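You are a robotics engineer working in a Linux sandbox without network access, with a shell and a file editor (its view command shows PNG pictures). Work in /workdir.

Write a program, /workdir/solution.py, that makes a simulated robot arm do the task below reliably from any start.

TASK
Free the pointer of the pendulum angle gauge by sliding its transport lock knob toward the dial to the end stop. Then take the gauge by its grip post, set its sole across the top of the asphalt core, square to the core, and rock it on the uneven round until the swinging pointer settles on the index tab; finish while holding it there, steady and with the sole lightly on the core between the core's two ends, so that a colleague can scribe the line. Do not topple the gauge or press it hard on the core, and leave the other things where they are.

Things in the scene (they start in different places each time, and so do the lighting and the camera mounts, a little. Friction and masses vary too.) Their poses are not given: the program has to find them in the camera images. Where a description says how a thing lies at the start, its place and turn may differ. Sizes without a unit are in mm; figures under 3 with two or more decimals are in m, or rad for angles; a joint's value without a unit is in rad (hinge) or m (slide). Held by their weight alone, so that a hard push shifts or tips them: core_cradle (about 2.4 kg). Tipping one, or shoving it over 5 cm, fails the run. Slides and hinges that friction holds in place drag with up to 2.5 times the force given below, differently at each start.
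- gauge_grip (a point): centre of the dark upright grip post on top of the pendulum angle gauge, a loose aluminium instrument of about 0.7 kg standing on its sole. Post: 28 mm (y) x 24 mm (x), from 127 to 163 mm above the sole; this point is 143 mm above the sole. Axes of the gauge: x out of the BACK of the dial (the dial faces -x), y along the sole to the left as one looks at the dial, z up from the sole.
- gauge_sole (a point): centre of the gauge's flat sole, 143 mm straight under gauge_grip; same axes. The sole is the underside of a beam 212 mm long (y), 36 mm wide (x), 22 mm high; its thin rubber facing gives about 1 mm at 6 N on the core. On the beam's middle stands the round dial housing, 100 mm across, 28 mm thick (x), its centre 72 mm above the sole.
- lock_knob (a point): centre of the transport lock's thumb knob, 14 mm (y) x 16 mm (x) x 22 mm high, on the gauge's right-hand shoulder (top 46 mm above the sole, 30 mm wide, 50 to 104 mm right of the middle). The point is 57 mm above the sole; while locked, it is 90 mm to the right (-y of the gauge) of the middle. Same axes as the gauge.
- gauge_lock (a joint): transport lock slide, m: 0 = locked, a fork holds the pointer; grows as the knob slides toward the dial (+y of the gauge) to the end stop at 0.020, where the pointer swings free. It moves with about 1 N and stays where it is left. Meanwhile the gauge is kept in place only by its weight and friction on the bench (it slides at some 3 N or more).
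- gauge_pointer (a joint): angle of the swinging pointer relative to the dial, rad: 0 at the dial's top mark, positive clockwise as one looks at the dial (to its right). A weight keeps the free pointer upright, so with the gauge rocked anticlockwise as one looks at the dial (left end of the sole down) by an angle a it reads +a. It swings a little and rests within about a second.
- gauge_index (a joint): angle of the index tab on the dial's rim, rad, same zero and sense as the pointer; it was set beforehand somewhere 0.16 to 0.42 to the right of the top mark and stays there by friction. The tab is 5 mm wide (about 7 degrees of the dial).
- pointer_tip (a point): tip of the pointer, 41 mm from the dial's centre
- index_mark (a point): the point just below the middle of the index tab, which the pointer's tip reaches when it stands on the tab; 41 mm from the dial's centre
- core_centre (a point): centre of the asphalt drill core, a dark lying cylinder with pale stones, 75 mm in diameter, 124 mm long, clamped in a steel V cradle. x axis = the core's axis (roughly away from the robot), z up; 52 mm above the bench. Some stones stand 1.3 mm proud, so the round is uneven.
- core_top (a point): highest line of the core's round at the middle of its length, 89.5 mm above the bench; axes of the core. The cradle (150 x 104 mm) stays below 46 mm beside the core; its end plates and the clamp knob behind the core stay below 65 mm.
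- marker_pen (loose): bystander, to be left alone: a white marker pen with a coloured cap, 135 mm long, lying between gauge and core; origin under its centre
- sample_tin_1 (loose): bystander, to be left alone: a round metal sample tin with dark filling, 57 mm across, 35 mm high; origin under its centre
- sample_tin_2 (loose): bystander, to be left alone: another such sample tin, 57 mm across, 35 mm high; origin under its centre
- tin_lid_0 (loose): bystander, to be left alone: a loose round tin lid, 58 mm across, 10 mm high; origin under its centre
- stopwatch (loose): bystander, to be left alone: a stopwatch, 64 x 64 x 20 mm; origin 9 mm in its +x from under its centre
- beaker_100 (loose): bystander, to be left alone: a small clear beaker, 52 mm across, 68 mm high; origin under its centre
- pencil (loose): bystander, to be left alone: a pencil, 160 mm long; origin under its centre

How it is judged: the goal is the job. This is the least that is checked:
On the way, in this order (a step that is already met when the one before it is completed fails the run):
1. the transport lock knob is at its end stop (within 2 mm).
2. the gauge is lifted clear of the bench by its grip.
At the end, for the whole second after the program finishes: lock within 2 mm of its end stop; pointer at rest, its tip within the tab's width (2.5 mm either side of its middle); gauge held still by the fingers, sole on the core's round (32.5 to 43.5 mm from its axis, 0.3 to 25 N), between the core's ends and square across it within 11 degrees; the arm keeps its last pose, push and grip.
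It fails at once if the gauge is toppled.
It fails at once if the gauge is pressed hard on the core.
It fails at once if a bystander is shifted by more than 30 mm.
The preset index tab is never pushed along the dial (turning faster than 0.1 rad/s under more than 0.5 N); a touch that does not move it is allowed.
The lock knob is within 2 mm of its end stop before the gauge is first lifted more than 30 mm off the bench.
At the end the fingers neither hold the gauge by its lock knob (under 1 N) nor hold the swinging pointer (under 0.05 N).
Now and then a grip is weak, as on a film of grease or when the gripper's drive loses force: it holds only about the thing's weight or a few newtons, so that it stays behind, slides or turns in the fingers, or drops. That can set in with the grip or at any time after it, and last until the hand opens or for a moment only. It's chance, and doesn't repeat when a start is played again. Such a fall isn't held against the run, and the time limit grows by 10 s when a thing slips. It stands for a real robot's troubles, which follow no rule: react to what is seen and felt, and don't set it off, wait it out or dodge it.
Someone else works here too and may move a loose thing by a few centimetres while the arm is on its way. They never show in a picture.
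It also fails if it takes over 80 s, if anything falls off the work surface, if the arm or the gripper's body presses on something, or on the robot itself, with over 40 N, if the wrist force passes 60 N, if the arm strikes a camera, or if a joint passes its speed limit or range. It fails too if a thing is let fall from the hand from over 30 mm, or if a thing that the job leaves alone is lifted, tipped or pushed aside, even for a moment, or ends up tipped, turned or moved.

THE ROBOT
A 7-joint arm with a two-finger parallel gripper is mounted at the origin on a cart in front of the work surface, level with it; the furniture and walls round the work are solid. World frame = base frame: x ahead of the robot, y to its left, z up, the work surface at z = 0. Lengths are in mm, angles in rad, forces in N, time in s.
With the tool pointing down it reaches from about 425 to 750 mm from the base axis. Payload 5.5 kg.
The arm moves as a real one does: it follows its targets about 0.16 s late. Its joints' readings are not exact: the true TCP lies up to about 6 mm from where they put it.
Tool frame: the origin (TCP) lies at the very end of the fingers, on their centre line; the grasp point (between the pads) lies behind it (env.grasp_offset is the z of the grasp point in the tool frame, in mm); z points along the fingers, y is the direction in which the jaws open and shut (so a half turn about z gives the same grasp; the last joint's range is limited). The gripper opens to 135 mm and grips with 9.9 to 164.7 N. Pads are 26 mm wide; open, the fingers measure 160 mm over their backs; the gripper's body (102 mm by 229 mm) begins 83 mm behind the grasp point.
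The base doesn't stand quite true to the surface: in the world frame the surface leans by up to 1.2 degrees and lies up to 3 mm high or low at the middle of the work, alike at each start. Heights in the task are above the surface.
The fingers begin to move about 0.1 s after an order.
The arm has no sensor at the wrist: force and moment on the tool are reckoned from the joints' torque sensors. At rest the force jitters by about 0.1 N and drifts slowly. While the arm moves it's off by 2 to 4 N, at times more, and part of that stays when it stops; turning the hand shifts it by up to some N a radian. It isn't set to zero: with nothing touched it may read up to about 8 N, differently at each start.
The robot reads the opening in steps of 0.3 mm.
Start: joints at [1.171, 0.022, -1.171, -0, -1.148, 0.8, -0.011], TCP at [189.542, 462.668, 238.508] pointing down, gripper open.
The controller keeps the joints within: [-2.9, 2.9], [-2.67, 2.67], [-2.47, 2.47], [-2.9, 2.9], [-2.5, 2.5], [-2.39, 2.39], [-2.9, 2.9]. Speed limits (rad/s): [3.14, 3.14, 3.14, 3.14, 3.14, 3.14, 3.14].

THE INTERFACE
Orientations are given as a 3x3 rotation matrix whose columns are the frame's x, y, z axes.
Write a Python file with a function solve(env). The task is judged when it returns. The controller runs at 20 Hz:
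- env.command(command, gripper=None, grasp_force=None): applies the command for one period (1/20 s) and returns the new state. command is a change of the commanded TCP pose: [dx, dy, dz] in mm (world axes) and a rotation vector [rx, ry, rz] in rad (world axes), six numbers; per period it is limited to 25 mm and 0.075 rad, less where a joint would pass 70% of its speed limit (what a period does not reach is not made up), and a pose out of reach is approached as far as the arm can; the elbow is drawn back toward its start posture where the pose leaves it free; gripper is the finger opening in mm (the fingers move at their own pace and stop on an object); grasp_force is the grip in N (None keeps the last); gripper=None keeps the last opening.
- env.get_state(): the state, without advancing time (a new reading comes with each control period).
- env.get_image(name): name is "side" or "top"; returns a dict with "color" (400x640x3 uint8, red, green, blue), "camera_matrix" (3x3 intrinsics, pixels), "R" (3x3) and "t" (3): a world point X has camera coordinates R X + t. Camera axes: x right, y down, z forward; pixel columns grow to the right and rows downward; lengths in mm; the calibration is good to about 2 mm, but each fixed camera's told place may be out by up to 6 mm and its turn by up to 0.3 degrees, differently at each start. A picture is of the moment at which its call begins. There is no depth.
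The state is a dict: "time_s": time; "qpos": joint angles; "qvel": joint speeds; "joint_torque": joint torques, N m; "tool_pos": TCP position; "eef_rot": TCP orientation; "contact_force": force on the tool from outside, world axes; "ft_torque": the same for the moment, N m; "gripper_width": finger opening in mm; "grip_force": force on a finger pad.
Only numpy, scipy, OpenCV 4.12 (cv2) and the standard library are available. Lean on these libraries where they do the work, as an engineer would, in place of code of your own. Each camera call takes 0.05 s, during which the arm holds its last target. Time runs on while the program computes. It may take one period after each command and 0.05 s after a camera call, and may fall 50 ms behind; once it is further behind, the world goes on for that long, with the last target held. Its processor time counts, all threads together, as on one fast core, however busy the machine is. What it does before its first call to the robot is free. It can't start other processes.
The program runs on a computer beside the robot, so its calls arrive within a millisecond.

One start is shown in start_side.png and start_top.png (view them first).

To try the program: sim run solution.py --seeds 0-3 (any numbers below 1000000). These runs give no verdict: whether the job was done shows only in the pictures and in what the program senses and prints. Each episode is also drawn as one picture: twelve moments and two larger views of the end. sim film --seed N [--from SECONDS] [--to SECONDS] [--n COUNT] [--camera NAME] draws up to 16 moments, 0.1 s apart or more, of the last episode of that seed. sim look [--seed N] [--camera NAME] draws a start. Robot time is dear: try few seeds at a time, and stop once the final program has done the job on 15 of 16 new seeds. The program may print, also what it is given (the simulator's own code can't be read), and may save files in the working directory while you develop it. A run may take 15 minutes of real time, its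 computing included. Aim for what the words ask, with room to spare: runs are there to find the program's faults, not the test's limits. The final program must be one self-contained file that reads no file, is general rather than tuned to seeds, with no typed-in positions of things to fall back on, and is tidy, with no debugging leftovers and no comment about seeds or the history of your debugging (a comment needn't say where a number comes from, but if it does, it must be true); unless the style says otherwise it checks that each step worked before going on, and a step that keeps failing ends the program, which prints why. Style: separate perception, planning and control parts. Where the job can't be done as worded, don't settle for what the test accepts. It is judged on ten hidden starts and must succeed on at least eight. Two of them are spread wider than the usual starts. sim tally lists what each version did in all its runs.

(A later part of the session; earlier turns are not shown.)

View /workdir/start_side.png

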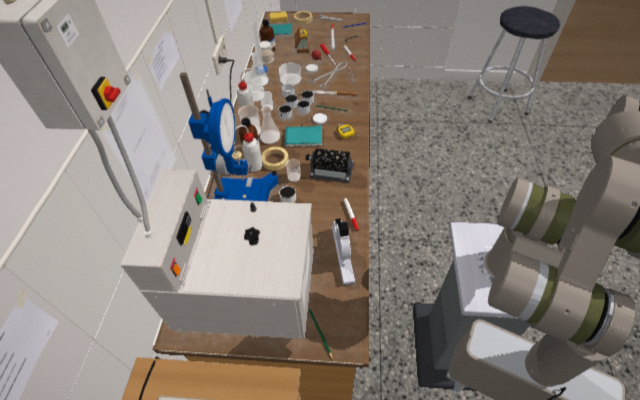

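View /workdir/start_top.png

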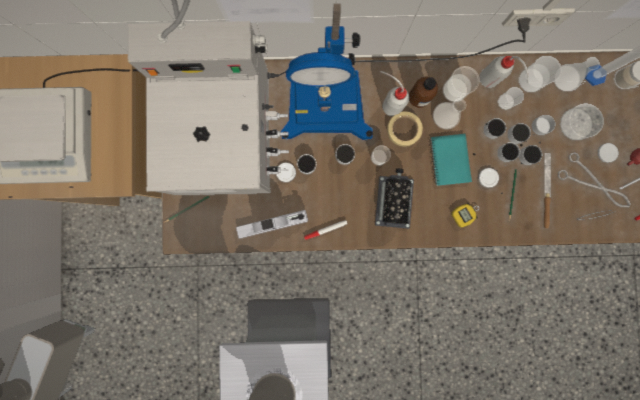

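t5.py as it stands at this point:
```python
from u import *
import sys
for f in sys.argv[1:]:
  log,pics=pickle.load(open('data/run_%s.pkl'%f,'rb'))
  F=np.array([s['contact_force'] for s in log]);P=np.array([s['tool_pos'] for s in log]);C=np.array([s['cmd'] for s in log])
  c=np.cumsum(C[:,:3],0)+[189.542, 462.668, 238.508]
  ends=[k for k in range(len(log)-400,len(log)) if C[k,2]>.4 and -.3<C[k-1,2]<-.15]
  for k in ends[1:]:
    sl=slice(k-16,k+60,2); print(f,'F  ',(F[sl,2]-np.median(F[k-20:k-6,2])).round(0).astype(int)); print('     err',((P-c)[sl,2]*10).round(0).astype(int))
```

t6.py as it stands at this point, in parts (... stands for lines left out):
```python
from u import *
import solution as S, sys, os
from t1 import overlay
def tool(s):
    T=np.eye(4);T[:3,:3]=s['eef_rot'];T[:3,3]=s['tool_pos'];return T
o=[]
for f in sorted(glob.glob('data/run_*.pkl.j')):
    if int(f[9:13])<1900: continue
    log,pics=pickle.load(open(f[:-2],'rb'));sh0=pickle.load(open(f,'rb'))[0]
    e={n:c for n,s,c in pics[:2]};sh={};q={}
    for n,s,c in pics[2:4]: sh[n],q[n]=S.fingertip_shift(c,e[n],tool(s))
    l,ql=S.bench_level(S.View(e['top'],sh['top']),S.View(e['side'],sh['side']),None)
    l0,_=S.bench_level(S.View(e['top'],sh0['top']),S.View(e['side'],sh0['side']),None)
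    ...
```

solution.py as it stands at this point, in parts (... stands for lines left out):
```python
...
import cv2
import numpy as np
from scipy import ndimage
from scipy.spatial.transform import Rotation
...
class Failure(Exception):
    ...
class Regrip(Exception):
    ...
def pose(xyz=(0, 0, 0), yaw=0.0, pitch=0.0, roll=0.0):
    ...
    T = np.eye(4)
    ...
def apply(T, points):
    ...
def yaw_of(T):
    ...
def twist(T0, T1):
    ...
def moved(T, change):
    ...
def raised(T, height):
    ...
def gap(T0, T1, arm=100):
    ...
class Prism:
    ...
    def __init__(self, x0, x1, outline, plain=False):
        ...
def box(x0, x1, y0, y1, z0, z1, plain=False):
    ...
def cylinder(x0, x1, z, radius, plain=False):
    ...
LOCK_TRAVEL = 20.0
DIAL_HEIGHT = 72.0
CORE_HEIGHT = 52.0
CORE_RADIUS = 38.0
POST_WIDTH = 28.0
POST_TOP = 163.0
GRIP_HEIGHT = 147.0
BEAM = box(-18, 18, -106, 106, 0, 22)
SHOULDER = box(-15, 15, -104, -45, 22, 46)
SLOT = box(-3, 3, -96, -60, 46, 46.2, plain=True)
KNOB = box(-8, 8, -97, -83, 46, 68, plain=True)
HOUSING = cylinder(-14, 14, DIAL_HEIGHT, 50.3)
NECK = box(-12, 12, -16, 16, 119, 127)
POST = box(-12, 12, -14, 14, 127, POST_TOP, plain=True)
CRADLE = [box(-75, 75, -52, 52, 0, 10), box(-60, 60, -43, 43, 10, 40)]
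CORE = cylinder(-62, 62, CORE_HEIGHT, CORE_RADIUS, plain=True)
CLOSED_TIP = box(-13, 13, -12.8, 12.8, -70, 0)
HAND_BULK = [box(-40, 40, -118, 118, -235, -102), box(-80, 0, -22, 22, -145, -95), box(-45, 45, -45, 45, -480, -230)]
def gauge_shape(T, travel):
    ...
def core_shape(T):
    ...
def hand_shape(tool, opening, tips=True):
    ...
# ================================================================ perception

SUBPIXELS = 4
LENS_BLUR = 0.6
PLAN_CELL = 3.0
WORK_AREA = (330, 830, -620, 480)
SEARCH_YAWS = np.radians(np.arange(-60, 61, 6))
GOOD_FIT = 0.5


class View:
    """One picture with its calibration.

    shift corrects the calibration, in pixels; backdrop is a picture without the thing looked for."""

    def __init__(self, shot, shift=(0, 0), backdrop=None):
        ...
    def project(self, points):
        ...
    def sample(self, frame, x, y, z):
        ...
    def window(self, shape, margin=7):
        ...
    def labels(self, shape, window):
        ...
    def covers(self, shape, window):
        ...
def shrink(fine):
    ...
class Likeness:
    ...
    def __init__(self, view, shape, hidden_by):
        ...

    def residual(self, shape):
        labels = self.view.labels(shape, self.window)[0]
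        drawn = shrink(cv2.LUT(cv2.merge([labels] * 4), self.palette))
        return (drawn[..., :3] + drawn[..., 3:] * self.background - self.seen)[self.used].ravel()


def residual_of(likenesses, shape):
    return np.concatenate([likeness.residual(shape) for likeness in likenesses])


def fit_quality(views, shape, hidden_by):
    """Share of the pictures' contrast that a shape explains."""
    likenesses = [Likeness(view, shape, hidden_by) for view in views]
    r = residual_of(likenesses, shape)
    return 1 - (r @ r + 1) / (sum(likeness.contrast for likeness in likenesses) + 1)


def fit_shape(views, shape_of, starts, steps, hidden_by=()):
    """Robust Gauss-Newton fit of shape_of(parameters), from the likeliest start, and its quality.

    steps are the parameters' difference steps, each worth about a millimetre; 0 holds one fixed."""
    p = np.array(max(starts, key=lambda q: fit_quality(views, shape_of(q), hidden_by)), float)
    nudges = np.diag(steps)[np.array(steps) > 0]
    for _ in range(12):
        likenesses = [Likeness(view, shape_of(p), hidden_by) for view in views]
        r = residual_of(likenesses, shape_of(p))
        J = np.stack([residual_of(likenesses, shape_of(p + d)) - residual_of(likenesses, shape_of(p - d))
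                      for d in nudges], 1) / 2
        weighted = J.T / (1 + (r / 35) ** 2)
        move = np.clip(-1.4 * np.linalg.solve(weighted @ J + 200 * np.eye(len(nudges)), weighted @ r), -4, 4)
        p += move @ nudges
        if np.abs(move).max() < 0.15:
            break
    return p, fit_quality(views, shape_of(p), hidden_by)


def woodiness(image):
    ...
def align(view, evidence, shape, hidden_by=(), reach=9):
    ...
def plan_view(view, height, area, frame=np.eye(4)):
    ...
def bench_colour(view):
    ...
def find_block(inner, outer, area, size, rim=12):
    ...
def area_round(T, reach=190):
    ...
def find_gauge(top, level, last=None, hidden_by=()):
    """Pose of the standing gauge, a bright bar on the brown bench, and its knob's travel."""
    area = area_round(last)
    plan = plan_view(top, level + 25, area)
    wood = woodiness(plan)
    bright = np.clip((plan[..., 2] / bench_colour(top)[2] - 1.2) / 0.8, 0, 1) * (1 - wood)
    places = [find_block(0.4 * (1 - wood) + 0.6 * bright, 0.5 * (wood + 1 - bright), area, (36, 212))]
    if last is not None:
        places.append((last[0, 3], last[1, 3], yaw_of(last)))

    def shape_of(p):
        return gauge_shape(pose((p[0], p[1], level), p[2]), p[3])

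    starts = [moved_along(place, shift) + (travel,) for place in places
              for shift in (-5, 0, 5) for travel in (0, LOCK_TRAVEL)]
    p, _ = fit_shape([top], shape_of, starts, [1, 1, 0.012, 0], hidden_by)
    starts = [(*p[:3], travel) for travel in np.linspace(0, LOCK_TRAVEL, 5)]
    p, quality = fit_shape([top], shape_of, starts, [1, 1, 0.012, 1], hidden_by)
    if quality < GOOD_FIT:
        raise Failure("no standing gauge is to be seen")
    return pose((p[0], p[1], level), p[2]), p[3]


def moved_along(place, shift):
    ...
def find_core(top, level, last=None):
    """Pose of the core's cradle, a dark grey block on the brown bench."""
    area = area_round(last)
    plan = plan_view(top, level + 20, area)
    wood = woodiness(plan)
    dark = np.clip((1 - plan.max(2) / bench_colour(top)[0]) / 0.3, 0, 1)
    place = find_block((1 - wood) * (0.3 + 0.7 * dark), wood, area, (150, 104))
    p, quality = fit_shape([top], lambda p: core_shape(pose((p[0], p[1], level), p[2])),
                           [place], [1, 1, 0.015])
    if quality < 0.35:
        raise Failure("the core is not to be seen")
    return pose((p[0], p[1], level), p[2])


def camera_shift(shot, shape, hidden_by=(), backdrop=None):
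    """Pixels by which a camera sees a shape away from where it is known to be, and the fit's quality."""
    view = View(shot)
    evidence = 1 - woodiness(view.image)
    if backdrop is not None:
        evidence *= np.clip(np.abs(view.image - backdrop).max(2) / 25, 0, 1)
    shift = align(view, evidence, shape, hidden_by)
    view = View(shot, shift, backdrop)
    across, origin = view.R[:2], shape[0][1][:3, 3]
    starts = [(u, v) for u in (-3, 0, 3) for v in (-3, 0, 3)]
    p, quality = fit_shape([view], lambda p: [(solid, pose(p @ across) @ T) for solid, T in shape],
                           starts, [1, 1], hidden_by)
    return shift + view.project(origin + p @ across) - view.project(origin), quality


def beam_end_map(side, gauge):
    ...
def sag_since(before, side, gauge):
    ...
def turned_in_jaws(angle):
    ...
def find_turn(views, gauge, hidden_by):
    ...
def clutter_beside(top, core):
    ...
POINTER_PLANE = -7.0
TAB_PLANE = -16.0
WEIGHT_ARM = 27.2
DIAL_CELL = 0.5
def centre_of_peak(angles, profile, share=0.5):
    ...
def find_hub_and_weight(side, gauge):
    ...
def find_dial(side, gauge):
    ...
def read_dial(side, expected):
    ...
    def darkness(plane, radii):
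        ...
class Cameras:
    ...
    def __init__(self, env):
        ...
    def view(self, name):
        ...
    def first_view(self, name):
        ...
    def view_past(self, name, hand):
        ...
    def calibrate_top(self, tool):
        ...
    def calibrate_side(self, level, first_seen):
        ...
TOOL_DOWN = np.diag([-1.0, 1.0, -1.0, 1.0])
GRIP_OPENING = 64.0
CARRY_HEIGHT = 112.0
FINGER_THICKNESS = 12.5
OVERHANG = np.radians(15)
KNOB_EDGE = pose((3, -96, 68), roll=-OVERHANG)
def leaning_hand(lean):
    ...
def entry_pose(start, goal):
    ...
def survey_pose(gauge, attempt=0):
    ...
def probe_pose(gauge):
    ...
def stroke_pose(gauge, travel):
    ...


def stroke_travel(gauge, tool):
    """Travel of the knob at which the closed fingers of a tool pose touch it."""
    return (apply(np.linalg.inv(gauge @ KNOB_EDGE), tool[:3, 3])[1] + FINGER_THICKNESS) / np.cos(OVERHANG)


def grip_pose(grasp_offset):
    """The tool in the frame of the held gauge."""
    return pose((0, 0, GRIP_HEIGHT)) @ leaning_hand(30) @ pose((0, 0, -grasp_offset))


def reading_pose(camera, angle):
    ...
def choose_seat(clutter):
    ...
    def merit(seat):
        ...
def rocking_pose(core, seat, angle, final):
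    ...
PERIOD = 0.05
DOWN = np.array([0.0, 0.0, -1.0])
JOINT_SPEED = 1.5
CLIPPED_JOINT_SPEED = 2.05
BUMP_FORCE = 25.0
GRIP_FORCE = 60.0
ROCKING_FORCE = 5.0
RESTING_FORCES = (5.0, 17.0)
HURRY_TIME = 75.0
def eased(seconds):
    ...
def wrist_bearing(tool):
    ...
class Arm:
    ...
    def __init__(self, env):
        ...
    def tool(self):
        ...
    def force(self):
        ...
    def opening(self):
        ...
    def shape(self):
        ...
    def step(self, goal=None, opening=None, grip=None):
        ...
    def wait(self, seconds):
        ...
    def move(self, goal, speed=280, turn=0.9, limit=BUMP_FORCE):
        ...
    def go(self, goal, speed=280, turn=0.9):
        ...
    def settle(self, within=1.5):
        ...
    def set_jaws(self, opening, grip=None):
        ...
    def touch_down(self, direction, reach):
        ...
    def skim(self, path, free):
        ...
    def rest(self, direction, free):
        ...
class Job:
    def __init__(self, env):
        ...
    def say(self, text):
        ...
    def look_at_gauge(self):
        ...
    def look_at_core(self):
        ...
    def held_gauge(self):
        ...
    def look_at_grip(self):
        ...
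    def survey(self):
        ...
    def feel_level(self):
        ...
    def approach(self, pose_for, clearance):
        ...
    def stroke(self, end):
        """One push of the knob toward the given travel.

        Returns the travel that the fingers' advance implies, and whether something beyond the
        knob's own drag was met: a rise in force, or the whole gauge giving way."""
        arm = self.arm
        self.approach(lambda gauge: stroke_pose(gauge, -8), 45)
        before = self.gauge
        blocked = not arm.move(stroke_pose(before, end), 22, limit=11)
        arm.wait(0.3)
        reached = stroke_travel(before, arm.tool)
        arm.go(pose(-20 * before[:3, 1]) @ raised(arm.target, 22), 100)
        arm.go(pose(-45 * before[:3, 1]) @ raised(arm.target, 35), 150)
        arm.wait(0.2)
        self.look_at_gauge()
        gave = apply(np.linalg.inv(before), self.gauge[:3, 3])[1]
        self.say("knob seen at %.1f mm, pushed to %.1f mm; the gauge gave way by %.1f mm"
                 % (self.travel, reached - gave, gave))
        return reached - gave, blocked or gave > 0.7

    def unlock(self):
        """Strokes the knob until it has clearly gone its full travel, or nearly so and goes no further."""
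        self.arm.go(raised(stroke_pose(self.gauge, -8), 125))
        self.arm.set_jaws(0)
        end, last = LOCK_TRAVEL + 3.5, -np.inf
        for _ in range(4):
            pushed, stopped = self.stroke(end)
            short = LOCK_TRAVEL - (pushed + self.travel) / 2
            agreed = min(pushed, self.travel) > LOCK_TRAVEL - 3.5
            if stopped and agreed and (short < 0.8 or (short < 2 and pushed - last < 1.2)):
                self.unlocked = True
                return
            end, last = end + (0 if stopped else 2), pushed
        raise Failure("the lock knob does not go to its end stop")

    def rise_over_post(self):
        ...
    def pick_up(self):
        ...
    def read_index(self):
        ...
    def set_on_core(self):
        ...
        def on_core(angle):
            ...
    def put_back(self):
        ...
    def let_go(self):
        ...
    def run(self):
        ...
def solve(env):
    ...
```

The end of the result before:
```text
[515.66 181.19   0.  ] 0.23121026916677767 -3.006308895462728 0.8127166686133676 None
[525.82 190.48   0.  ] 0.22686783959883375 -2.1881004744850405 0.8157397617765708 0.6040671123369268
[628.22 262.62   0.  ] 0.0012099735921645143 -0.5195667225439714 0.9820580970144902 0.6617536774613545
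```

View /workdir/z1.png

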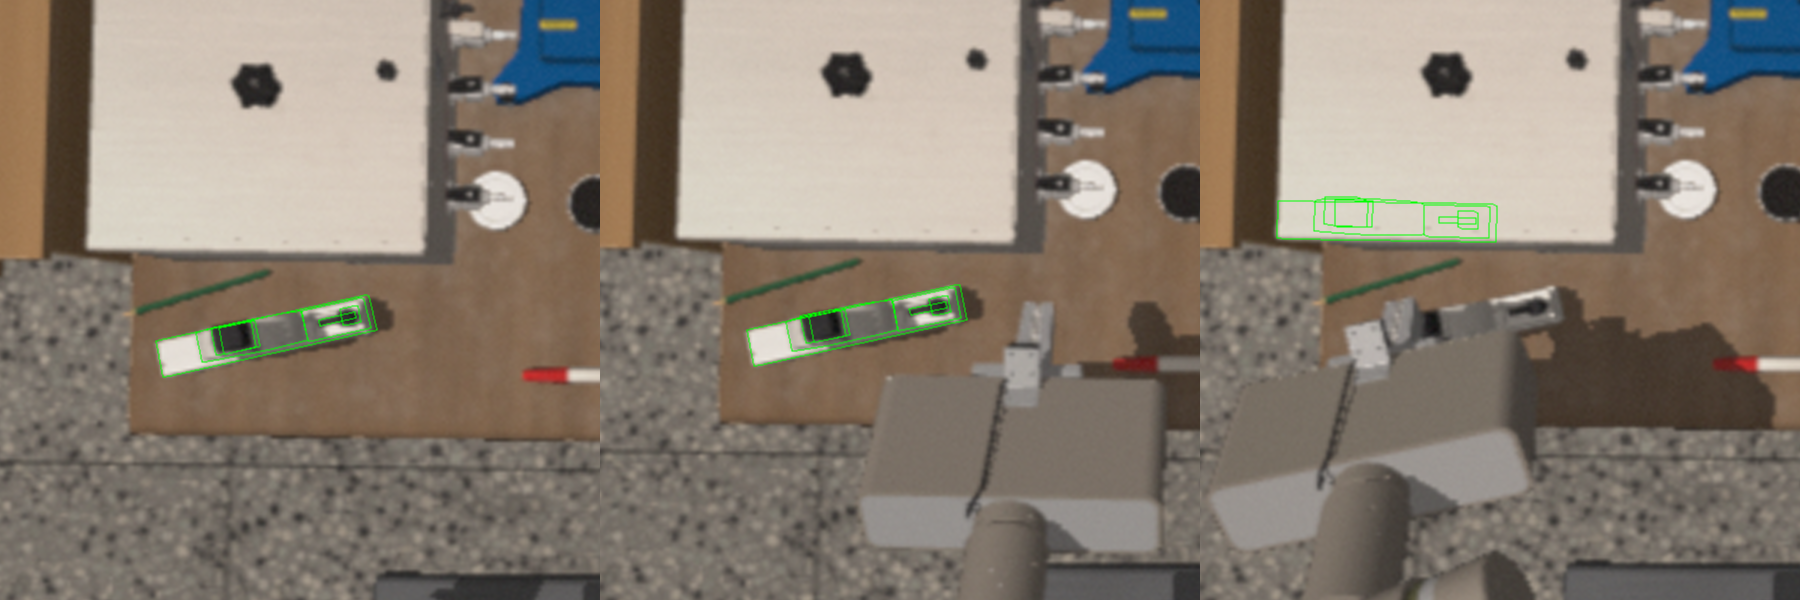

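```bash
cd /workdir && cat out; ls -t data/*.pkl | head -12; ls data/*.pkl | wc -l
```

```text
seed 36: ran (59.05 s, 2.05 s of it while the program computed)
  peaks (forces smoothed over 0.04 s; joint_speed as a share of its limit): {'wrist_N': 10.75, 'joint_speed': 0.49}
  printed:
       shift [1.85 3.21] 0.97
       shift [ 2.23 -0.9 ] 0.87
     21.0 s  knob seen at 18.1 mm, pushed to 16.9 mm; the gauge gave way by 6.9 mm
     27.7 s  knob seen at 20.5 mm, pushed to 19.3 mm; the gauge gave way by 3.9 mm
     38.5 s  rocked by 0.290: pointer 0.286, tab 0.228
     39.8 s  rocked by 0.228: pointer 0.231, tab 0.217
     56.5 s  holding the gauge on the core at 0.217 rad with 15.2 N
       gauge [504.66 -24.32  -1.82] -0.39 core [ 554.54 -334.56] 0.09 along (0, 0) after 0.0..0.4
       qmax 2.33 rise [2.5 2.5 2.6 2.5 2.6 2.7 2.7 2.8]
       touches 2 h 4.0 peak 16.2
       data/run_2929.pkl
seed 44: ran (49.65 s, 1.4 s of it while the program computed)
  peaks (forces smoothed over 0.04 s; joint_speed as a share of its limit): {'wrist_N': 7.91, 'joint_speed': 0.4}
  printed:
       shift [ 0.89 -0.93] 0.95
       shift [ 0.31 -1.51] 0.87
     19.4 s  knob seen at 22.3 mm, pushed to 21.4 mm; the gauge gave way by 2.0 mm
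     29.8 s  rocked by 0.290: pointer 0.284, tab 0.336
     31.0 s  rocked by 0.336: pointer 0.334, tab 0.336
     47.1 s  holding the gauge on the core at 0.336 rad with 6.8 N
       gauge [544.89  19.74  -1.02] 0.23 core [ 556.84 -265.67] -0.21 along (0, 0) after -0.0..0.2
       qmax 2.23 rise [5.3 5.6 6.2 5.9 5.5 5.5 5.4 5.7]
       touches 2 h 2.5 peak 9.6
       data/run_2926.pkl
seed 45: ran (51.58 s, 1.13 s of it while the program computed)
  peaks (forces smoothed over 0.04 s; joint_speed as a share of its limit): {'wrist_N': 10.06, 'joint_speed': 0.4}
  printed:
       shift [ 3.11 -1.56] 0.96
       shift [0.   0.14] 0.95
     19.0 s  knob seen at 30.3 mm, pushed to 20.5 mm; the gauge gave way by 3.3 mm
     30.1 s  rocked by 0.290: pointer 0.270, tab 0.261
     31.3 s  rocked by 0.261: pointer 0.244, tab 0.268
     49.0 s  holding the gauge on the core at 0.268 rad with 12.3 N
       gauge [478.34 149.81  -2.23] 0.12 core [ 550.11 -404.39] -0.08 along (0, 0) after -0.2..2.4
       qmax 2.36 rise [0.3 0.1 0.1 0.1 0.3 0.4 0.3 0.3]
       touches 2 h 4.9 peak 16.4
       data/run_2927.pkl
seed 46: ran (71.02 s, 2.32 s of it while the program computed)
  peaks (forces smoothed over 0.04 s; joint_speed as a share of its limit): {'wrist_N': 7.45, 'joint_speed': 0.41}
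  printed:
       shift [2.84 0.55] 0.85
       shift [0.95 2.18] 0.82
     19.8 s  knob seen at 15.0 mm, pushed to 22.7 mm; the gauge gave way by 0.7 mm
     26.7 s  knob seen at 0.0 mm, pushed to 22.6 mm; the gauge gave way by 2.6 mm
     33.6 s  knob seen at 0.0 mm, pushed to 22.8 mm; the gauge gave way by 2.4 mm
     40.7 s  knob seen at 26.9 mm, pushed to 22.9 mm; the gauge gave way by 2.3 mm
     51.7 s  rocked by 0.290: pointer 0.286, tab 0.291
     68.4 s  holding the gauge on the core at 0.291 rad with 11.6 N
       gauge [516.13 132.35  -2.18] 0.14 core [ 559.59 -389.93] 0.03 along (0, 0) after -0.2..0.2
       qmax 2.31 rise [5.2 5.5 5.8 5.5]
       touches 2 h 4.7 peak 11.4
       data/run_2932.pkl
seed 47: ran (50.15 s, 1.25 s of it while the program computed)
  peaks (forces smoothed over 0.04 s; joint_speed as a share of its limit): {'wrist_N': 8.61, 'joint_speed': 0.44}
  printed:
       shift [-0.88  0.06] 0.94
       shift [2.85 1.06] 0.89
     20.0 s  knob seen at 19.6 mm, pushed to 19.9 mm; the gauge gave way by 2.8 mm
     30.7 s  rocked by 0.290: pointer 0.285, tab 0.297
     47.6 s  holding the gauge on the core at 0.297 rad with 13.2 N
       gauge [519.96  46.83  -2.24] -0.17 core [ 574.54 -345.56] 0.07 along (0, 0) after -0.1..0.2
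       qmax 2.31 rise [1.9 2.  2.  1.9]
       touches 2 h 4.2 peak 13.9
       data/run_2958.pkl
seed 48: ran (63.04 s, 1.94 s of it while the program computed)
  peaks (forces smoothed over 0.04 s; joint_speed as a share of its limit): {'wrist_N': 10.39, 'joint_speed': 0.49}; upsets: ['angle_gauge was moved 16 mm at 3.4 s']
  printed:
       shift [2.45 0.51] 0.96
       shift [ 0.25 -0.56] 0.87
     20.5 s  knob seen at 20.1 mm, pushed to 18.7 mm; the gauge gave way by 3.5 mm
     24.8 s  the grip has weakened
     30.1 s  the grip has weakened
     42.1 s  rocked by 0.290: pointer 0.283, tab 0.335
     43.3 s  rocked by 0.335: pointer 0.331, tab 0.339
     60.5 s  holding the gauge on the core at 0.339 rad with 11.7 N
       gauge [507.82  97.82  -3.16] -0.32 core [ 564.46 -336.3 ] -0.15 along (0, 0) after -0.1..0.1
       qmax 2.24 rise [1.7 1.6 1.2 1.4 1.7 1.8 1.4 1.7]
       touches 2 h 4.8 peak 14.5
       data/run_2966.pkl
seed 49: ran (65.37 s, 1.97 s of it while the program computed)
  peaks (forces smoothed over 0.04 s; joint_speed as a share of its limit): {'wrist_N': 8.88, 'joint_speed': 0.42}; upsets: ['angle_gauge was moved 26 mm at 6.1 s']
  printed:
       shift [1.19 0.85] 0.96
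       shift [0.82 0.32] 0.87
     20.2 s  knob seen at 15.0 mm, pushed to 21.9 mm; the gauge gave way by 1.3 mm
     26.7 s  knob seen at 0.0 mm, pushed to 22.0 mm; the gauge gave way by 1.3 mm
     33.3 s  knob seen at 20.4 mm, pushed to 22.0 mm; the gauge gave way by 1.3 mm
     44.2 s  rocked by 0.290: pointer 0.286, tab 0.274
     62.9 s  holding the gauge on the core at 0.274 rad with 13.3 N
       gauge [526.13 102.78  -1.48] 0.33 core [ 588.87 -317.58] 0.11 along (0, 0) after -0.3..0.1
       qmax 2.27 rise [1.7 1.6 1.8 1.8]
       touches 2 h 3.3 peak 13.9
       data/run_2974.pkl
seed 50: stopped at 7.22 s: the force at the wrist passed 60 N (7.22 s, 0.74 s of it while the program computed)
  peaks (forces smoothed over 0.04 s; joint_speed as a share of its limit): {'wrist_N': 75.72, 'joint_speed': 0.26}
  printed:
       shift [3.26 3.57] 0.94
       data/run_2984.pkl
seed 36 drawn, picture: /workdir/pics/film_84_36.png
seed 44 drawn, picture: /workdir/pics/film_84_44.png
seed 45 drawn, picture: /workdir/pics/film_84_45.png
seed 46 drawn, picture: /workdir/pics/film_84_46.png
seed 47 drawn, picture: /workdir/pics/film_84_47.png
seed 48 drawn, picture: /workdir/pics/film_84_48.png
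seed 49 drawn, picture: /workdir/pics/film_84_49.png
seed 50 drawn, picture: /workdir/pics/film_84_50.png
8 run
data/run_2974.pkl
data/run_2958.pkl
data/run_2966.pkl
data/run_2984.pkl
data/run_2926.pkl
data/run_2932.pkl
data/run_2929.pkl
data/run_2927.pkl
data/run_2823.pkl
data/run_2814.pkl
data/run_2796.pkl
data/run_2805.pkl
53
```

```bash
cd /workdir && cat > k.py <<'E'
import pickle,cv2,numpy as np,sys
import solution as S
def tool(s):
    T=np.eye(4);T[:3,:3]=s['eef_rot'];T[:3,3]=s['tool_pos'];return T
rows=[]
for pid in sys.argv[1:]:
    log,pics=pickle.load(open('data/run_%s.pkl'%pid,'rb'));sh=pickle.load(open('data/run_%s.pkl.j'%pid,'rb'))[0]
    tops=[p for p in pics if p[0]=='top' and 11<p[1]['time_s']<25 and p[1]['gripper_width']<3][:4]
    row=[]
    g,_=S.find_gauge(S.View(pics[0][2]),0)
    for n,s,c in tops:
        v=S.View(c,sh['top']);hand=S.hand_shape(tool(s),0)
        g,t=S.find_gauge(v,-2,g,hand)
        im=cv2.resize(c['color'][...,::-1],None,fx=3,fy=3,interpolation=cv2.INTER_CUBIC)
        for shape,col in ((S.gauge_shape(g,t),(0,255,0)),(hand,(0,0,255))):
          for solid,TT in shape:
            uv=(v.project(S.apply(TT,solid.vertices))+.5)*3
            cv2.polylines(im,[cv2.convexHull(uv.astype(np.int32))],True,col)
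        u=(v.project(S.apply(g,(0,-80,50)))*3)
        im=cv2.getRectSubPix(im,(440,340),(float(u[0]),float(u[1])))
        cv2.putText(im,'%s %.1f t=%.1f'%(pid,s['time_s'],t),(5,15),0,.5,(0,255,255));row.append(im)
    rows.append(np.hstack(row+[row[0]*0]*(4-len(row))))
print(v.centre)
cv2.imwrite('z1.png',np.vstack(rows))
E
python3 k.py 2927 2932 2974
```

View /workdir/z1.png

```text
[ 520.09532997 -141.47729135 1430.12510577]
```

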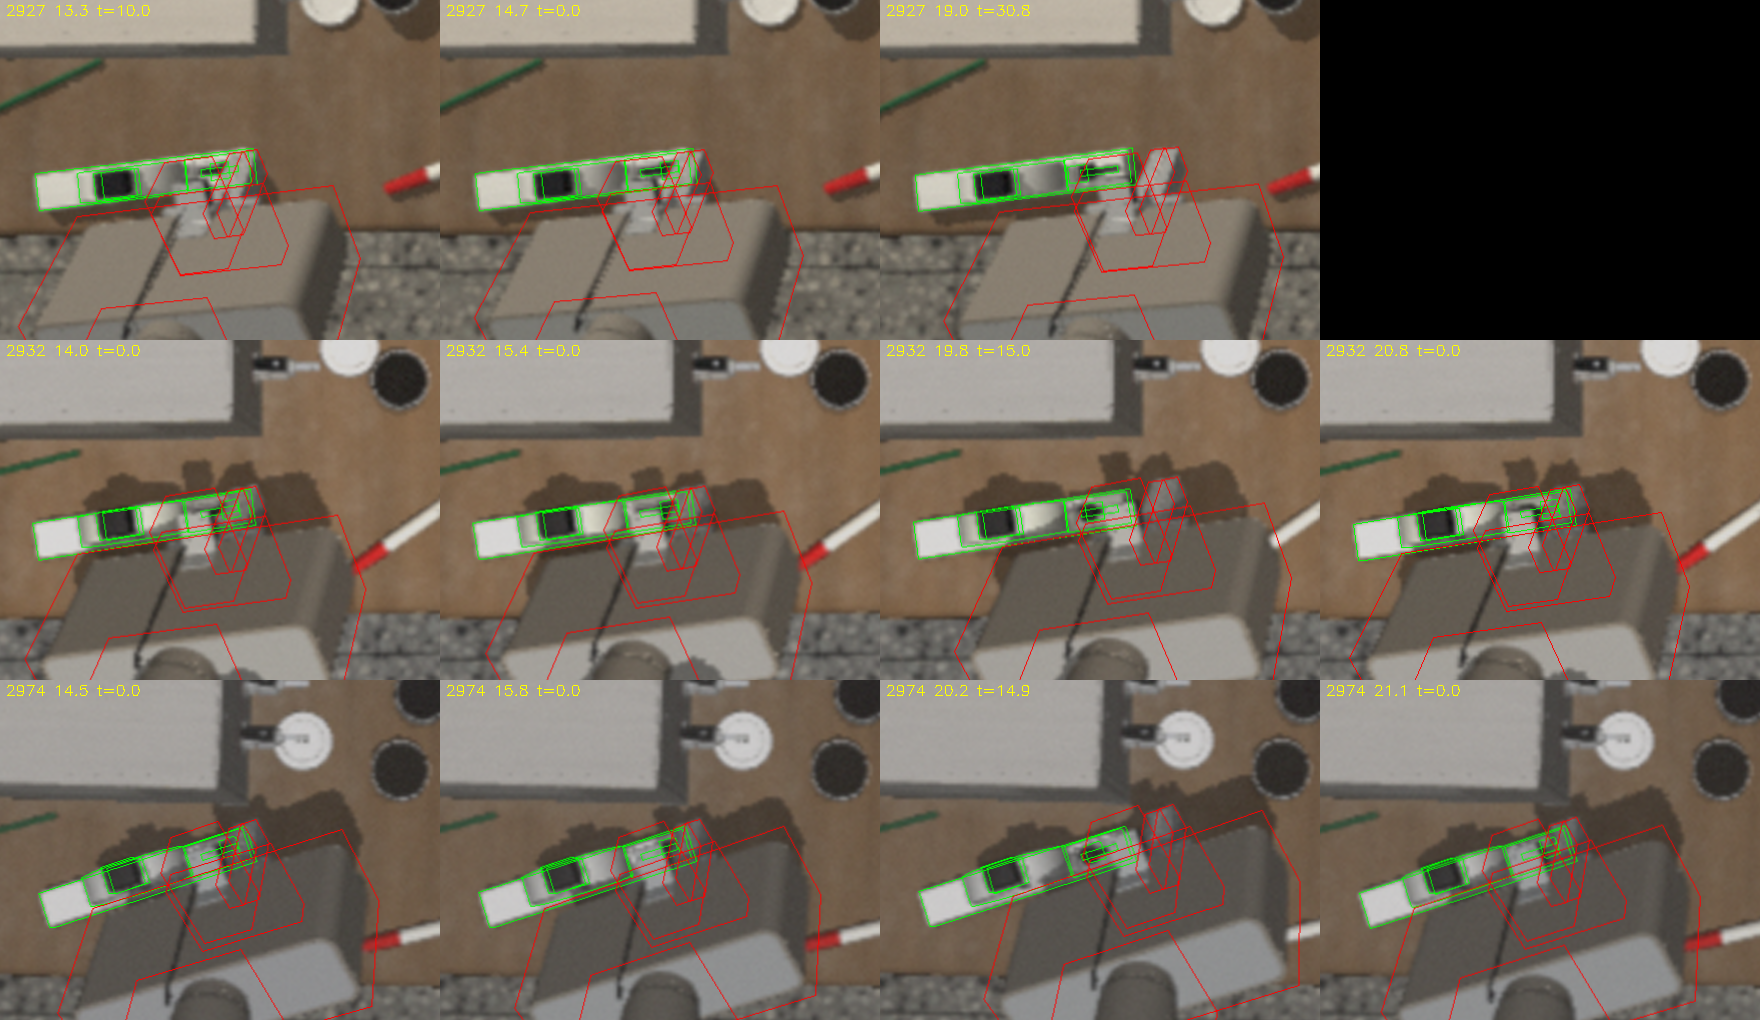

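```bash
cd /workdir && cp solution.py old.py && python3 - <<'E'
s=open('solution.py').read()
def rep(a,b):
    global s
    assert s.count(a)==1,a
    s=s.replace(a,b)
rep('''GOOD_FIT = 0.5
''','''GOOD_FIT = 0.5
LARGEST_MOVE = 80.0
''')
rep('''    bright = np.clip((plan[..., 2] / bench_colour(top)[2] - 1.2) / 0.8, 0, 1) * (1 - wood)
    places = [find_block(0.4 * (1 - wood) + 0.6 * bright, 0.5 * (wood + 1 - bright), area, (36, 212))]
    if last is not None:
        places.append((last[0, 3], last[1, 3], yaw_of(last)))
''','''    bright = np.clip((plan[..., 2] / bench_colour(top)[2] - 1.2) / 0.8, 0, 1) * (1 - wood)
    too_broad = cv2.morphologyEx((bright > 0.3).astype(np.uint8), cv2.MORPH_OPEN, np.ones((25, 25), np.uint8))
    bar = (0.4 * (1 - wood) + 0.6 * bright) * (1 - too_broad)
    places = [find_block(bar, 0.5 * (wood + 1 - bright), area, (36, 212))]
    if last is not None:
        places = [place for place in places if np.linalg.norm(place[:2] - last[:2, 3]) < LARGEST_MOVE]
        places.append((last[0, 3], last[1, 3], yaw_of(last)))
''')
rep('''def grip_pose(grasp_offset):''','''def viewing_pose(top, gauge, tool):
    """Tool drawn back from the knob, never away from the robot, until a camera sees the knob's slot."""
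    away = -gauge[:3, 1]
    away[0] = min(away[0], -0.15)
    knobs = [(KNOB, gauge @ pose((0, travel, 0))) for travel in (0, LOCK_TRAVEL / 2, LOCK_TRAVEL)]
    window = top.window(knobs)
    for distance in range(45, 140, 10):
        goal = pose(distance * away) @ raised(tool, 35)
        if (top.covers(knobs, window) * top.covers(hand_shape(goal, 0), window)).sum() < 0.2:
            break
    return goal


def grip_pose(grasp_offset):''')
rep('''        arm.go(pose(-45 * before[:3, 1]) @ raised(arm.target, 35), 150)
''','''        arm.go(viewing_pose(self.cameras.first_view("top"), before, arm.target), 200)
''')
rep('''agreed = min(pushed, self.travel) > LOCK_TRAVEL - 3.5''','''agreed = min(pushed, self.travel) > LOCK_TRAVEL - 3.5 and self.travel < LOCK_TRAVEL + 5''')
open('solution.py','w').write(s)
E
cat > reg.py <<'E'
import pickle,cv2,numpy as np,sys,glob,os
import solution as S, old as O
from multiprocessing import Pool
def tool(s):
    T=np.eye(4);T[:3,:3]=s['eef_rot'];T[:3,3]=s['tool_pos'];return T
def f(p):
    if not os.path.exists(p+'.j'): return ''
    log,pics=pickle.load(open(p,'rb'));sh=pickle.load(open(p+'.j','rb'))[0]
    tops=[q for q in pics if q[0]=='top' and 3<q[1]['time_s']<24 and q[1]['grip_force']<1000 and not 20<q[1]['gripper_width']<35]
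    g,_=S.find_gauge(S.View(pics[0][2]),0);go,_=O.find_gauge(O.View(pics[0][2]),0)
    out='%s y=%.0f yaw=%.2f first %.1f |'%(p,g[1,3],S.yaw_of(g),S.gap(g,go))
    for n,s,c in tops:
        v=S.View(c,sh['top']);hand=S.hand_shape(tool(s),s['gripper_width'])
        try: go,_=O.find_gauge(v,-2,g,hand)
        except O.Failure: go=np.eye(4)
        try: g2,t=S.find_gauge(v,-2,g,hand)
        except S.Failure: out+=' FAIL';continue
        out+=' %.1f'%S.gap(g,g2)+('(old differs %.0f)'%S.gap(g2,go) if S.gap(g2,go)>1 else '');g=g2
    T=S.pose(-20*g[:3,1])@S.raised(S.stroke_pose(g,23),22)
    out+=' | retreat %s'%(S.viewing_pose(v,g,T)[:3,3]-T[:3,3]).round()
    return out
with Pool(4) as P:
    for r in P.map(f,sorted(glob.glob('data/run_*.pkl'))):
        if r: print(r)
E
python3 reg.py
```

```text
data/run_2167.pkl y=-64 yaw=-0.13 first 0.0 | 10.9 0.0 0.7 0.2 2.1 1.0 0.1 0.1 | retreat [ -8. -55.  35.]
data/run_2168.pkl y=87 yaw=-0.28 first 0.0 | 29.2 0.0 1.0 0.0 2.2 0.5 0.2 0.0 | retreat [-18. -62.  35.]
data/run_2172.pkl y=-89 yaw=0.01 first 0.0 | 12.1 0.1 1.3 0.6 1.3 2.3 0.7 0.3 2.7 0.4 0.5 0.2 | retreat [ -8. -55.  35.]
data/run_2174.pkl y=28 yaw=0.07 first 0.0 | 32.3 0.1 0.2 0.0 0.1 0.0 0.0 2.3 1.2 0.1 0.0 | retreat [-10. -65.  35.]
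data/run_2284.pkl y=28 yaw=0.07 first 0.0 | 32.1 0.0 1.3 0.2 1.1 0.0 1.3 1.4 0.1 0.1 | retreat [-10. -65.  35.]
data/run_2286.pkl y=126 yaw=0.37 first 0.0 | 2.7 0.1 1.1 0.5 0.9 0.3 4.7 0.6 0.9 | retreat [-11. -70.  35.]
data/run_2287.pkl y=-43 yaw=-0.08 first 0.0 | 4.6 0.0 22.1 0.6 0.1 0.4 0.2 2.6 1.0 0.1 0.0 | retreat [ -8. -55.  35.]
data/run_2289.pkl y=-11 yaw=-0.13 first 0.0 | 34.9 0.0 2.1 0.3 1.6 0.2 1.8 1.7 0.6 0.1 | retreat [-10. -65.  35.]
data/run_2330.pkl y=96 yaw=-0.29 first 0.0 | 6.6 0.1 0.7 0.5 0.5 0.1 0.8 1.2 0.6 0.1 | retreat [-21. -72.  35.]
data/run_2338.pkl y=48 yaw=-0.19 first 0.0 | 7.1 1.0 0.9 0.5 0.6 0.1 1.7 0.8 0.4 0.0 | retreat [-13. -64.  35.]
data/run_2346.pkl y=7 yaw=-0.15 first 0.0 | 11.1 0.1 1.8 0.7 1.5 0.2 2.2 2.3 1.1 0.0 | retreat [-10. -64.  35.]
data/run_2354.pkl y=70 yaw=-0.08 first 0.0 | 19.9 0.0 1.2 0.2 0.9 0.2 2.5 1.2 0.2 0.1 | retreat [-11. -75.  35.]
data/run_2517.pkl y=143 yaw=0.01 first 0.0 | 5.1 0.2 18.9 1.0 1.2 0.9 0.4 4.7 3.3 0.7 0.1 | retreat [-13. -85.  35.]
data/run_2518.pkl y=83 yaw=-0.38 first 0.0 | 7.9 0.1 1.0 0.2 0.8 0.1 0.2 0.2 | retreat [-24. -60.  35.]
data/run_2520.pkl y=22 yaw=-0.10 first 0.0 | 21.7 0.0 1.3 0.8 1.9 0.2 9.9 4.7 0.1 | retreat [-10. -64.  35.]
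data/run_2522.pkl y=94 yaw=-0.01 first 0.0 | 13.3 0.1 0.2 0.2 0.5 0.1 3.0 0.5 0.2 0.1 | retreat [-11. -75.  35.]
data/run_2549.pkl y=-39 yaw=-0.40 first 0.0 | 10.7 0.1 0.8 0.2 0.9 0.4 3.5 | retreat [-21. -51.  35.]
data/run_2557.pkl y=-2 yaw=0.08 first 0.0 | 2.7 0.0 1.1 0.1 0.5 0.0 2.8 0.7 0.3 0.1 | retreat [ -8. -55.  35.]
data/run_2565.pkl y=48 yaw=-0.15 first 0.0 | 35.5 0.4 0.3 0.2 0.4 0.1 1.2 0.4 0.6 0.2 | retreat [-10. -64.  35.]
data/run_2573.pkl y=96 yaw=-0.14 first 0.0 | 7.0 0.0 2.4 0.2 2.6 0.1 2.6 1.3 1.0 0.1 | retreat [-13. -84.  35.]
data/run_2763.pkl y=22 yaw=-0.10 first 0.0 | 21.5 0.1 1.6 0.4 2.1 0.1 2.2 1.0 0.5 | retreat [-10. -65.  35.]
data/run_2765.pkl y=16 yaw=-0.19 first 0.0 | 9.9 0.0 0.8 0.2 0.8 0.0 3.4 0.7 0.3 0.0 | retreat [-12. -64.  35.]
data/run_2767.pkl y=-39 yaw=-0.40 first 0.0 | 10.2 0.1 0.8 0.2 1.0 0.0 7.0 0.5 0.0 | retreat [-22. -51.  35.]
data/run_2768.pkl y=83 yaw=-0.38 first 0.0 | 7.9 0.2 0.3 0.7 0.9 0.2 3.4 0.2 | retreat [-24. -60.  35.]
data/run_2796.pkl y=-53 yaw=-0.16 first 0.0 | 14.8 0.0 0.1 0.3 1.7 0.2 1.1 0.7 0.4 | retreat [-10. -54.  35.]
data/run_2805.pkl y=58 yaw=0.22 first 0.0 | 17.1 0.2 0.9 0.3 1.6 0.2 1.8 2.1 0.2 | retreat [-10. -63.  35.]
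data/run_2814.pkl y=-34 yaw=-0.08 first 0.0 | 6.8 0.0 1.6 0.1 1.1 0.6 1.2 2.3 0.2 | retreat [-10. -65.  35.]
data/run_2823.pkl y=91 yaw=0.10 first 0.0 | 5.9 0.1 1.9 0.2 2.8 0.4 3.2 2.3 0.4 0.1 | retreat [-11. -75.  35.]
data/run_2926.pkl y=15 yaw=0.23 first 0.0 | 4.1 0.3 1.0 0.6 1.6 0.2 2.6 1.1 0.9 0.1 | retreat [-10. -63.  35.]
data/run_2927.pkl y=137 yaw=0.11 first 0.0 | 10.3 0.0 1.5 0.5 1.4 0.1 3.3 1.2 0.3 0.1 | retreat [-11. -74.  35.]
data/run_2929.pkl y=-39 yaw=-0.40 first 0.0 | 10.2 0.1 0.8 0.5 1.3 0.1 6.9 0.4 0.1 | retreat [-22. -51.  35.]
data/run_2932.pkl y=111 yaw=0.15 first 0.0 | 8.8 0.1 4.4 0.5 4.4 0.2 0.6 0.6 0.3 | retreat [-11. -74.  35.]
data/run_2958.pkl y=46 yaw=-0.17 first 0.0 | 2.9 0.0 0.8 0.4 1.3 0.1 3.0 0.9 0.8 0.1 | retreat [-13. -74.  35.]
data/run_2966.pkl y=78 yaw=-0.32 first 0.0 | 22.8 0.1 0.4 0.1 0.7 0.1 3.6 0.5 | retreat [-23. -71.  35.]
data/run_2974.pkl y=71 yaw=0.33 first 0.0 | 5.0 0.1 25.0 2.8 0.3 2.5 0.2 1.4 1.0 0.3 | retreat [-11. -71.  35.]
data/run_2984.pkl y=181 yaw=0.23 first 0.0 | 14.3 0.2 2.1(old differs 126) | retreat [-13. -83.  35.]
```

```bash
cd /workdir && cat solution.py dev.py > r.py; sim run r.py --seeds 46,49,50 | tee out | grep -v "drawn\|printed\|shift"
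```

```text
seed 46: ran (50.28 s, 1.57 s of it while the program computed)
  peaks (forces smoothed over 0.04 s; joint_speed as a share of its limit): {'wrist_N': 7.02, 'joint_speed': 0.41}
     19.9 s  knob seen at 22.1 mm, pushed to 22.6 mm; the gauge gave way by 0.8 mm
     31.0 s  rocked by 0.290: pointer 0.286, tab 0.292
     47.8 s  holding the gauge on the core at 0.292 rad with 10.7 N
       gauge [516.83 123.87  -2.18] 0.14 core [ 559.54 -389.87] 0.03 along (0, 0) after -0.1..0.2
       qmax 2.31 rise [5.5 5.6 5.7 5.3]
       touches 2 h 4.5 peak 11.7
       data/run_3253.pkl
seed 49: ran (57.18 s, 2.08 s of it while the program computed)
  peaks (forces smoothed over 0.04 s; joint_speed as a share of its limit): {'wrist_N': 10.06, 'joint_speed': 0.42}; upsets: ['angle_gauge was moved 26 mm at 6.2 s']
     20.3 s  knob seen at 21.7 mm, pushed to 22.1 mm; the gauge gave way by 1.2 mm
     25.8 s  the gauge stayed 10 mm behind
     37.7 s  rocked by 0.290: pointer 0.283, tab 0.275
     54.6 s  holding the gauge on the core at 0.275 rad with 13.5 N
       gauge [523.76  97.7   -1.44] 0.31 core [ 588.87 -317.72] 0.11 along (0, 0) after -4.8..-0.3
       qmax 2.26 rise [1.5 1.3 1.4 1.3]
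       touches 2 h 3.6 peak 13.6
       data/run_3255.pkl
seed 50: ran (64.98 s, 2.23 s of it while the program computed)
  peaks (forces smoothed over 0.04 s; joint_speed as a share of its limit): {'wrist_N': 9.08, 'joint_speed': 0.4}
     19.4 s  knob seen at 26.5 mm, pushed to 20.6 mm; the gauge gave way by 2.6 mm
     26.4 s  knob seen at 26.6 mm, pushed to 20.6 mm; the gauge gave way by 2.6 mm
     33.4 s  knob seen at 23.0 mm, pushed to 20.6 mm; the gauge gave way by 2.3 mm
     45.1 s  rocked by 0.290: pointer 0.278, tab 0.268
     62.5 s  holding the gauge on the core at 0.268 rad with 11.7 N
       gauge [524.12 199.28  -2.81] 0.23 core [ 520.95 -365.62] -0.09 along (0, 0) after -0.0..4.1
       qmax 2.25 rise [-1.8 -1.9 -2.3 -1.9]
       touches 2 h 5.1 peak 12.7
       data/run_3257.pkl
3 run
```

```bash
cd /workdir && cat > k2.py <<'E'
import pickle,cv2,numpy as np,sys
import solution as S
def tool(s):
    T=np.eye(4);T[:3,:3]=s['eef_rot'];T[:3,3]=s['tool_pos'];return T
rows=[]
for pid in sys.argv[1:]:
    log,pics=pickle.load(open('data/run_%s.pkl'%pid,'rb'));sh=pickle.load(open('data/run_%s.pkl.j'%pid,'rb'))[0]
    g,_=S.find_gauge(S.View(pics[0][2]),0)
    a=[];b=[]
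    for n,s,c in pics[2:]:
        if n!='top' or s['time_s']>34 or s['gripper_width']>3: continue
        v=S.View(c,sh['top']);hand=S.hand_shape(tool(s),0)
        g,t=S.find_gauge(v,-2.5,g,hand)
        y=S.apply(np.linalg.inv(g),s['tool_pos'])[1]
        if y>-135 or s['time_s']<4.62: continue
        Z=10
        im=cv2.resize(c['color'][...,::-1],None,fx=Z,fy=Z,interpolation=cv2.INTER_CUBIC);im0=im.copy()
        for solid,TT in S.gauge_shape(g,t):
            uv=(v.project(S.apply(TT,solid.vertices))+.5)*Z
            cv2.polylines(im,[cv2.convexHull(uv.astype(np.int32))],True,(0,255,0))
        u=(v.project(S.apply(g,(0,-65,50)))*Z)
        im,im0=[cv2.getRectSubPix(i,(440,240),(float(u[0]),float(u[1]))) for i in (im,im0)]
        cv2.putText(im,'%s %.1f t=%.1f'%(pid,s['time_s'],t),(5,15),0,.5,(0,255,255));a.append(np.vstack([im0,im]))
    a=a[-4:];rows.append(np.hstack(a+[a[0]*0]*(4-len(a))))
cv2.imwrite('z1.png',np.vstack(rows))
E
python3 k2.py 3257 3253
```

View /workdir/z1.png

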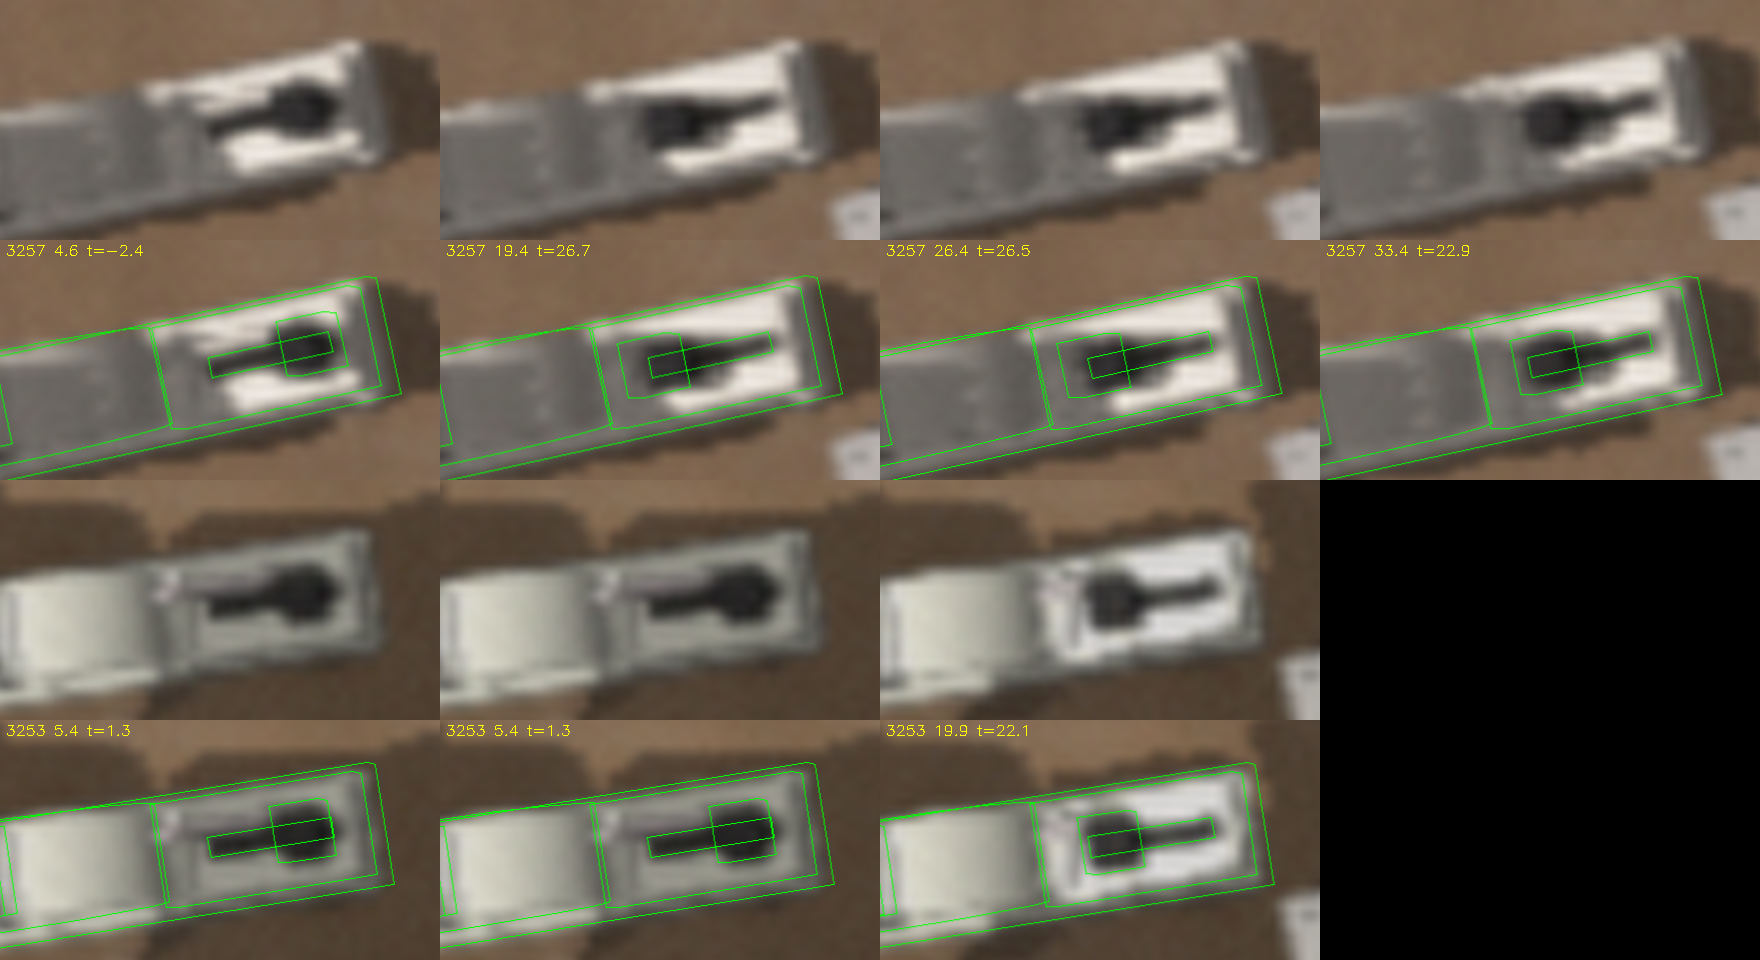

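```bash
cd /workdir && python3 - <<'E'
s=open('solution.py').read()
def rep(a,b):
    global s
    assert s.count(a)==1,a
    s=s.replace(a,b)
rep('''            short = LOCK_TRAVEL - (pushed + self.travel) / 2
            agreed = min(pushed, self.travel) > LOCK_TRAVEL - 3.5 and self.travel < LOCK_TRAVEL + 5
''','''            seen = min(self.travel, LOCK_TRAVEL + 1)  # the housing's shadow can make the knob seem further on
            short = LOCK_TRAVEL - (pushed + seen) / 2
            agreed = min(pushed, seen) > LOCK_TRAVEL - 3.5
''')
# single-view fitting
rep('''def residual_of(likenesses, shape):
    return np.concatenate([likeness.residual(shape) for likeness in likenesses])


def fit_quality(views, shape, hidden_by):
    """Share of the pictures' contrast that a shape explains."""
    likenesses = [Likeness(view, shape, hidden_by) for view in views]
    r = residual_of(likenesses, shape)
    return 1 - (r @ r + 1) / (sum(likeness.contrast for likeness in likenesses) + 1)


def fit_shape(views,''','''def fit_quality(view, shape, hidden_by):
    """Share of the picture's contrast that a shape explains."""
    likeness = Likeness(view, shape, hidden_by)
    r = likeness.residual(shape)
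    return 1 - (r @ r + 1) / (likeness.contrast + 1)


def fit_shape(view,''')
rep('fit_quality(views, shape_of(q)','fit_quality(view, shape_of(q)')
rep('''        likenesses = [Likeness(view, shape_of(p), hidden_by) for view in views]
        r = residual_of(likenesses, shape_of(p))
        J = np.stack([residual_of(likenesses, shape_of(p + d)) - residual_of(likenesses, shape_of(p - d))
                      for d in nudges], 1) / 2
''','''        residual = Likeness(view, shape_of(p), hidden_by).residual
        r = residual(shape_of(p))
        J = np.stack([residual(shape_of(p + d)) - residual(shape_of(p - d)) for d in nudges], 1) / 2
''')
rep('fit_quality(views, shape_of(p)','fit_quality(view, shape_of(p)')
s=s.replace('fit_shape([top],','fit_shape(top,').replace('fit_shape([view],','fit_shape(view,')
rep('''pose((p[0], p[1], level), p[2])),
                           [place], [1, 1, 0.015])''','''pose((p[0], p[1], level), p[2])), [place], [1, 1, 0.015])''')
rep('''    """Pose of the standing gauge, a bright bar on the brown bench, and its knob's travel."""''',
'''    """Pose of the standing gauge, a bright bar on the brown bench, and its knob's travel.

    Given its last pose, it is looked for only near there."""''')
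open('solution.py','w').write(s)
import re,collections
names=re.findall(r'^(?:def |class )?([A-Za-z_]+)(?: =|\(|:)',s,re.M)+re.findall(r'^    def (\w+)',s,re.M)
print([n for n in set(names) if len(re.findall(r'\b'+n+r'\b',s))<2], max(map(len,s.splitlines())))
E
python3 -m pyflakes solution.py 2>&1 | head; python3 reg.py | grep -c "differs\|FAIL"; sim run solution.py --seeds 100-103
```

```text
[] 117
2
seed 100: ran (51.22 s, 1.07 s of it while the program computed)
  peaks (forces smoothed over 0.04 s; joint_speed as a share of its limit): {'wrist_N': 8.3, 'joint_speed': 0.41}
  printed:
     19.6 s  knob seen at 20.8 mm, pushed to 19.4 mm; the gauge gave way by 4.2 mm
     30.6 s  rocked by 0.290: pointer 0.284, tab 0.332
     31.8 s  rocked by 0.332: pointer 0.329, tab 0.334
     49.9 s  holding the gauge on the core at 0.334 rad with 13.2 N
seed 101: ran (58.15 s, 2.0 s of it while the program computed)
  peaks (forces smoothed over 0.04 s; joint_speed as a share of its limit): {'wrist_N': 7.72, 'joint_speed': 0.51}
  printed:
     20.7 s  knob seen at 19.1 mm, pushed to 15.4 mm; the gauge gave way by 8.2 mm
     27.5 s  knob seen at 21.7 mm, pushed to 17.8 mm; the gauge gave way by 5.8 mm
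     39.1 s  rocked by 0.290: pointer 0.283, tab 0.338
     40.4 s  rocked by 0.338: pointer 0.334, tab 0.342
     56.9 s  holding the gauge on the core at 0.342 rad with 12.2 N
seed 102: ran (27.8 s, 1.3 s of it while the program computed)
  peaks (forces smoothed over 0.04 s; joint_speed as a share of its limit): {'wrist_N': 1.53, 'joint_speed': 0.45}; upsets: ['angle_gauge was moved 26 mm at 3.5 s']
  printed:
    Stopped: the fingers do not meet the top of the post
seed 103: ran (50.09 s, 1.24 s of it while the program computed)
  peaks (forces smoothed over 0.04 s; joint_speed as a share of its limit): {'wrist_N': 9.07, 'joint_speed': 0.4}; upsets: ['angle_gauge was moved 18 mm at 3.7 s']
  printed:
     19.5 s  knob seen at 20.5 mm, pushed to 22.5 mm; the gauge gave way by 0.9 mm
     30.0 s  rocked by 0.290: pointer 0.296, tab 0.339
     31.2 s  rocked by 0.339: pointer 0.339, tab 0.346
     48.8 s  holding the gauge on the core at 0.346 rad with 10.0 N
seed 100 drawn, picture: /workdir/pics/film_91_100.png
seed 101 drawn, picture: /workdir/pics/film_91_101.png
seed 102 drawn, picture: /workdir/pics/film_91_102.png
seed 103 drawn, picture: /workdir/pics/film_91_103.png
4 run
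```

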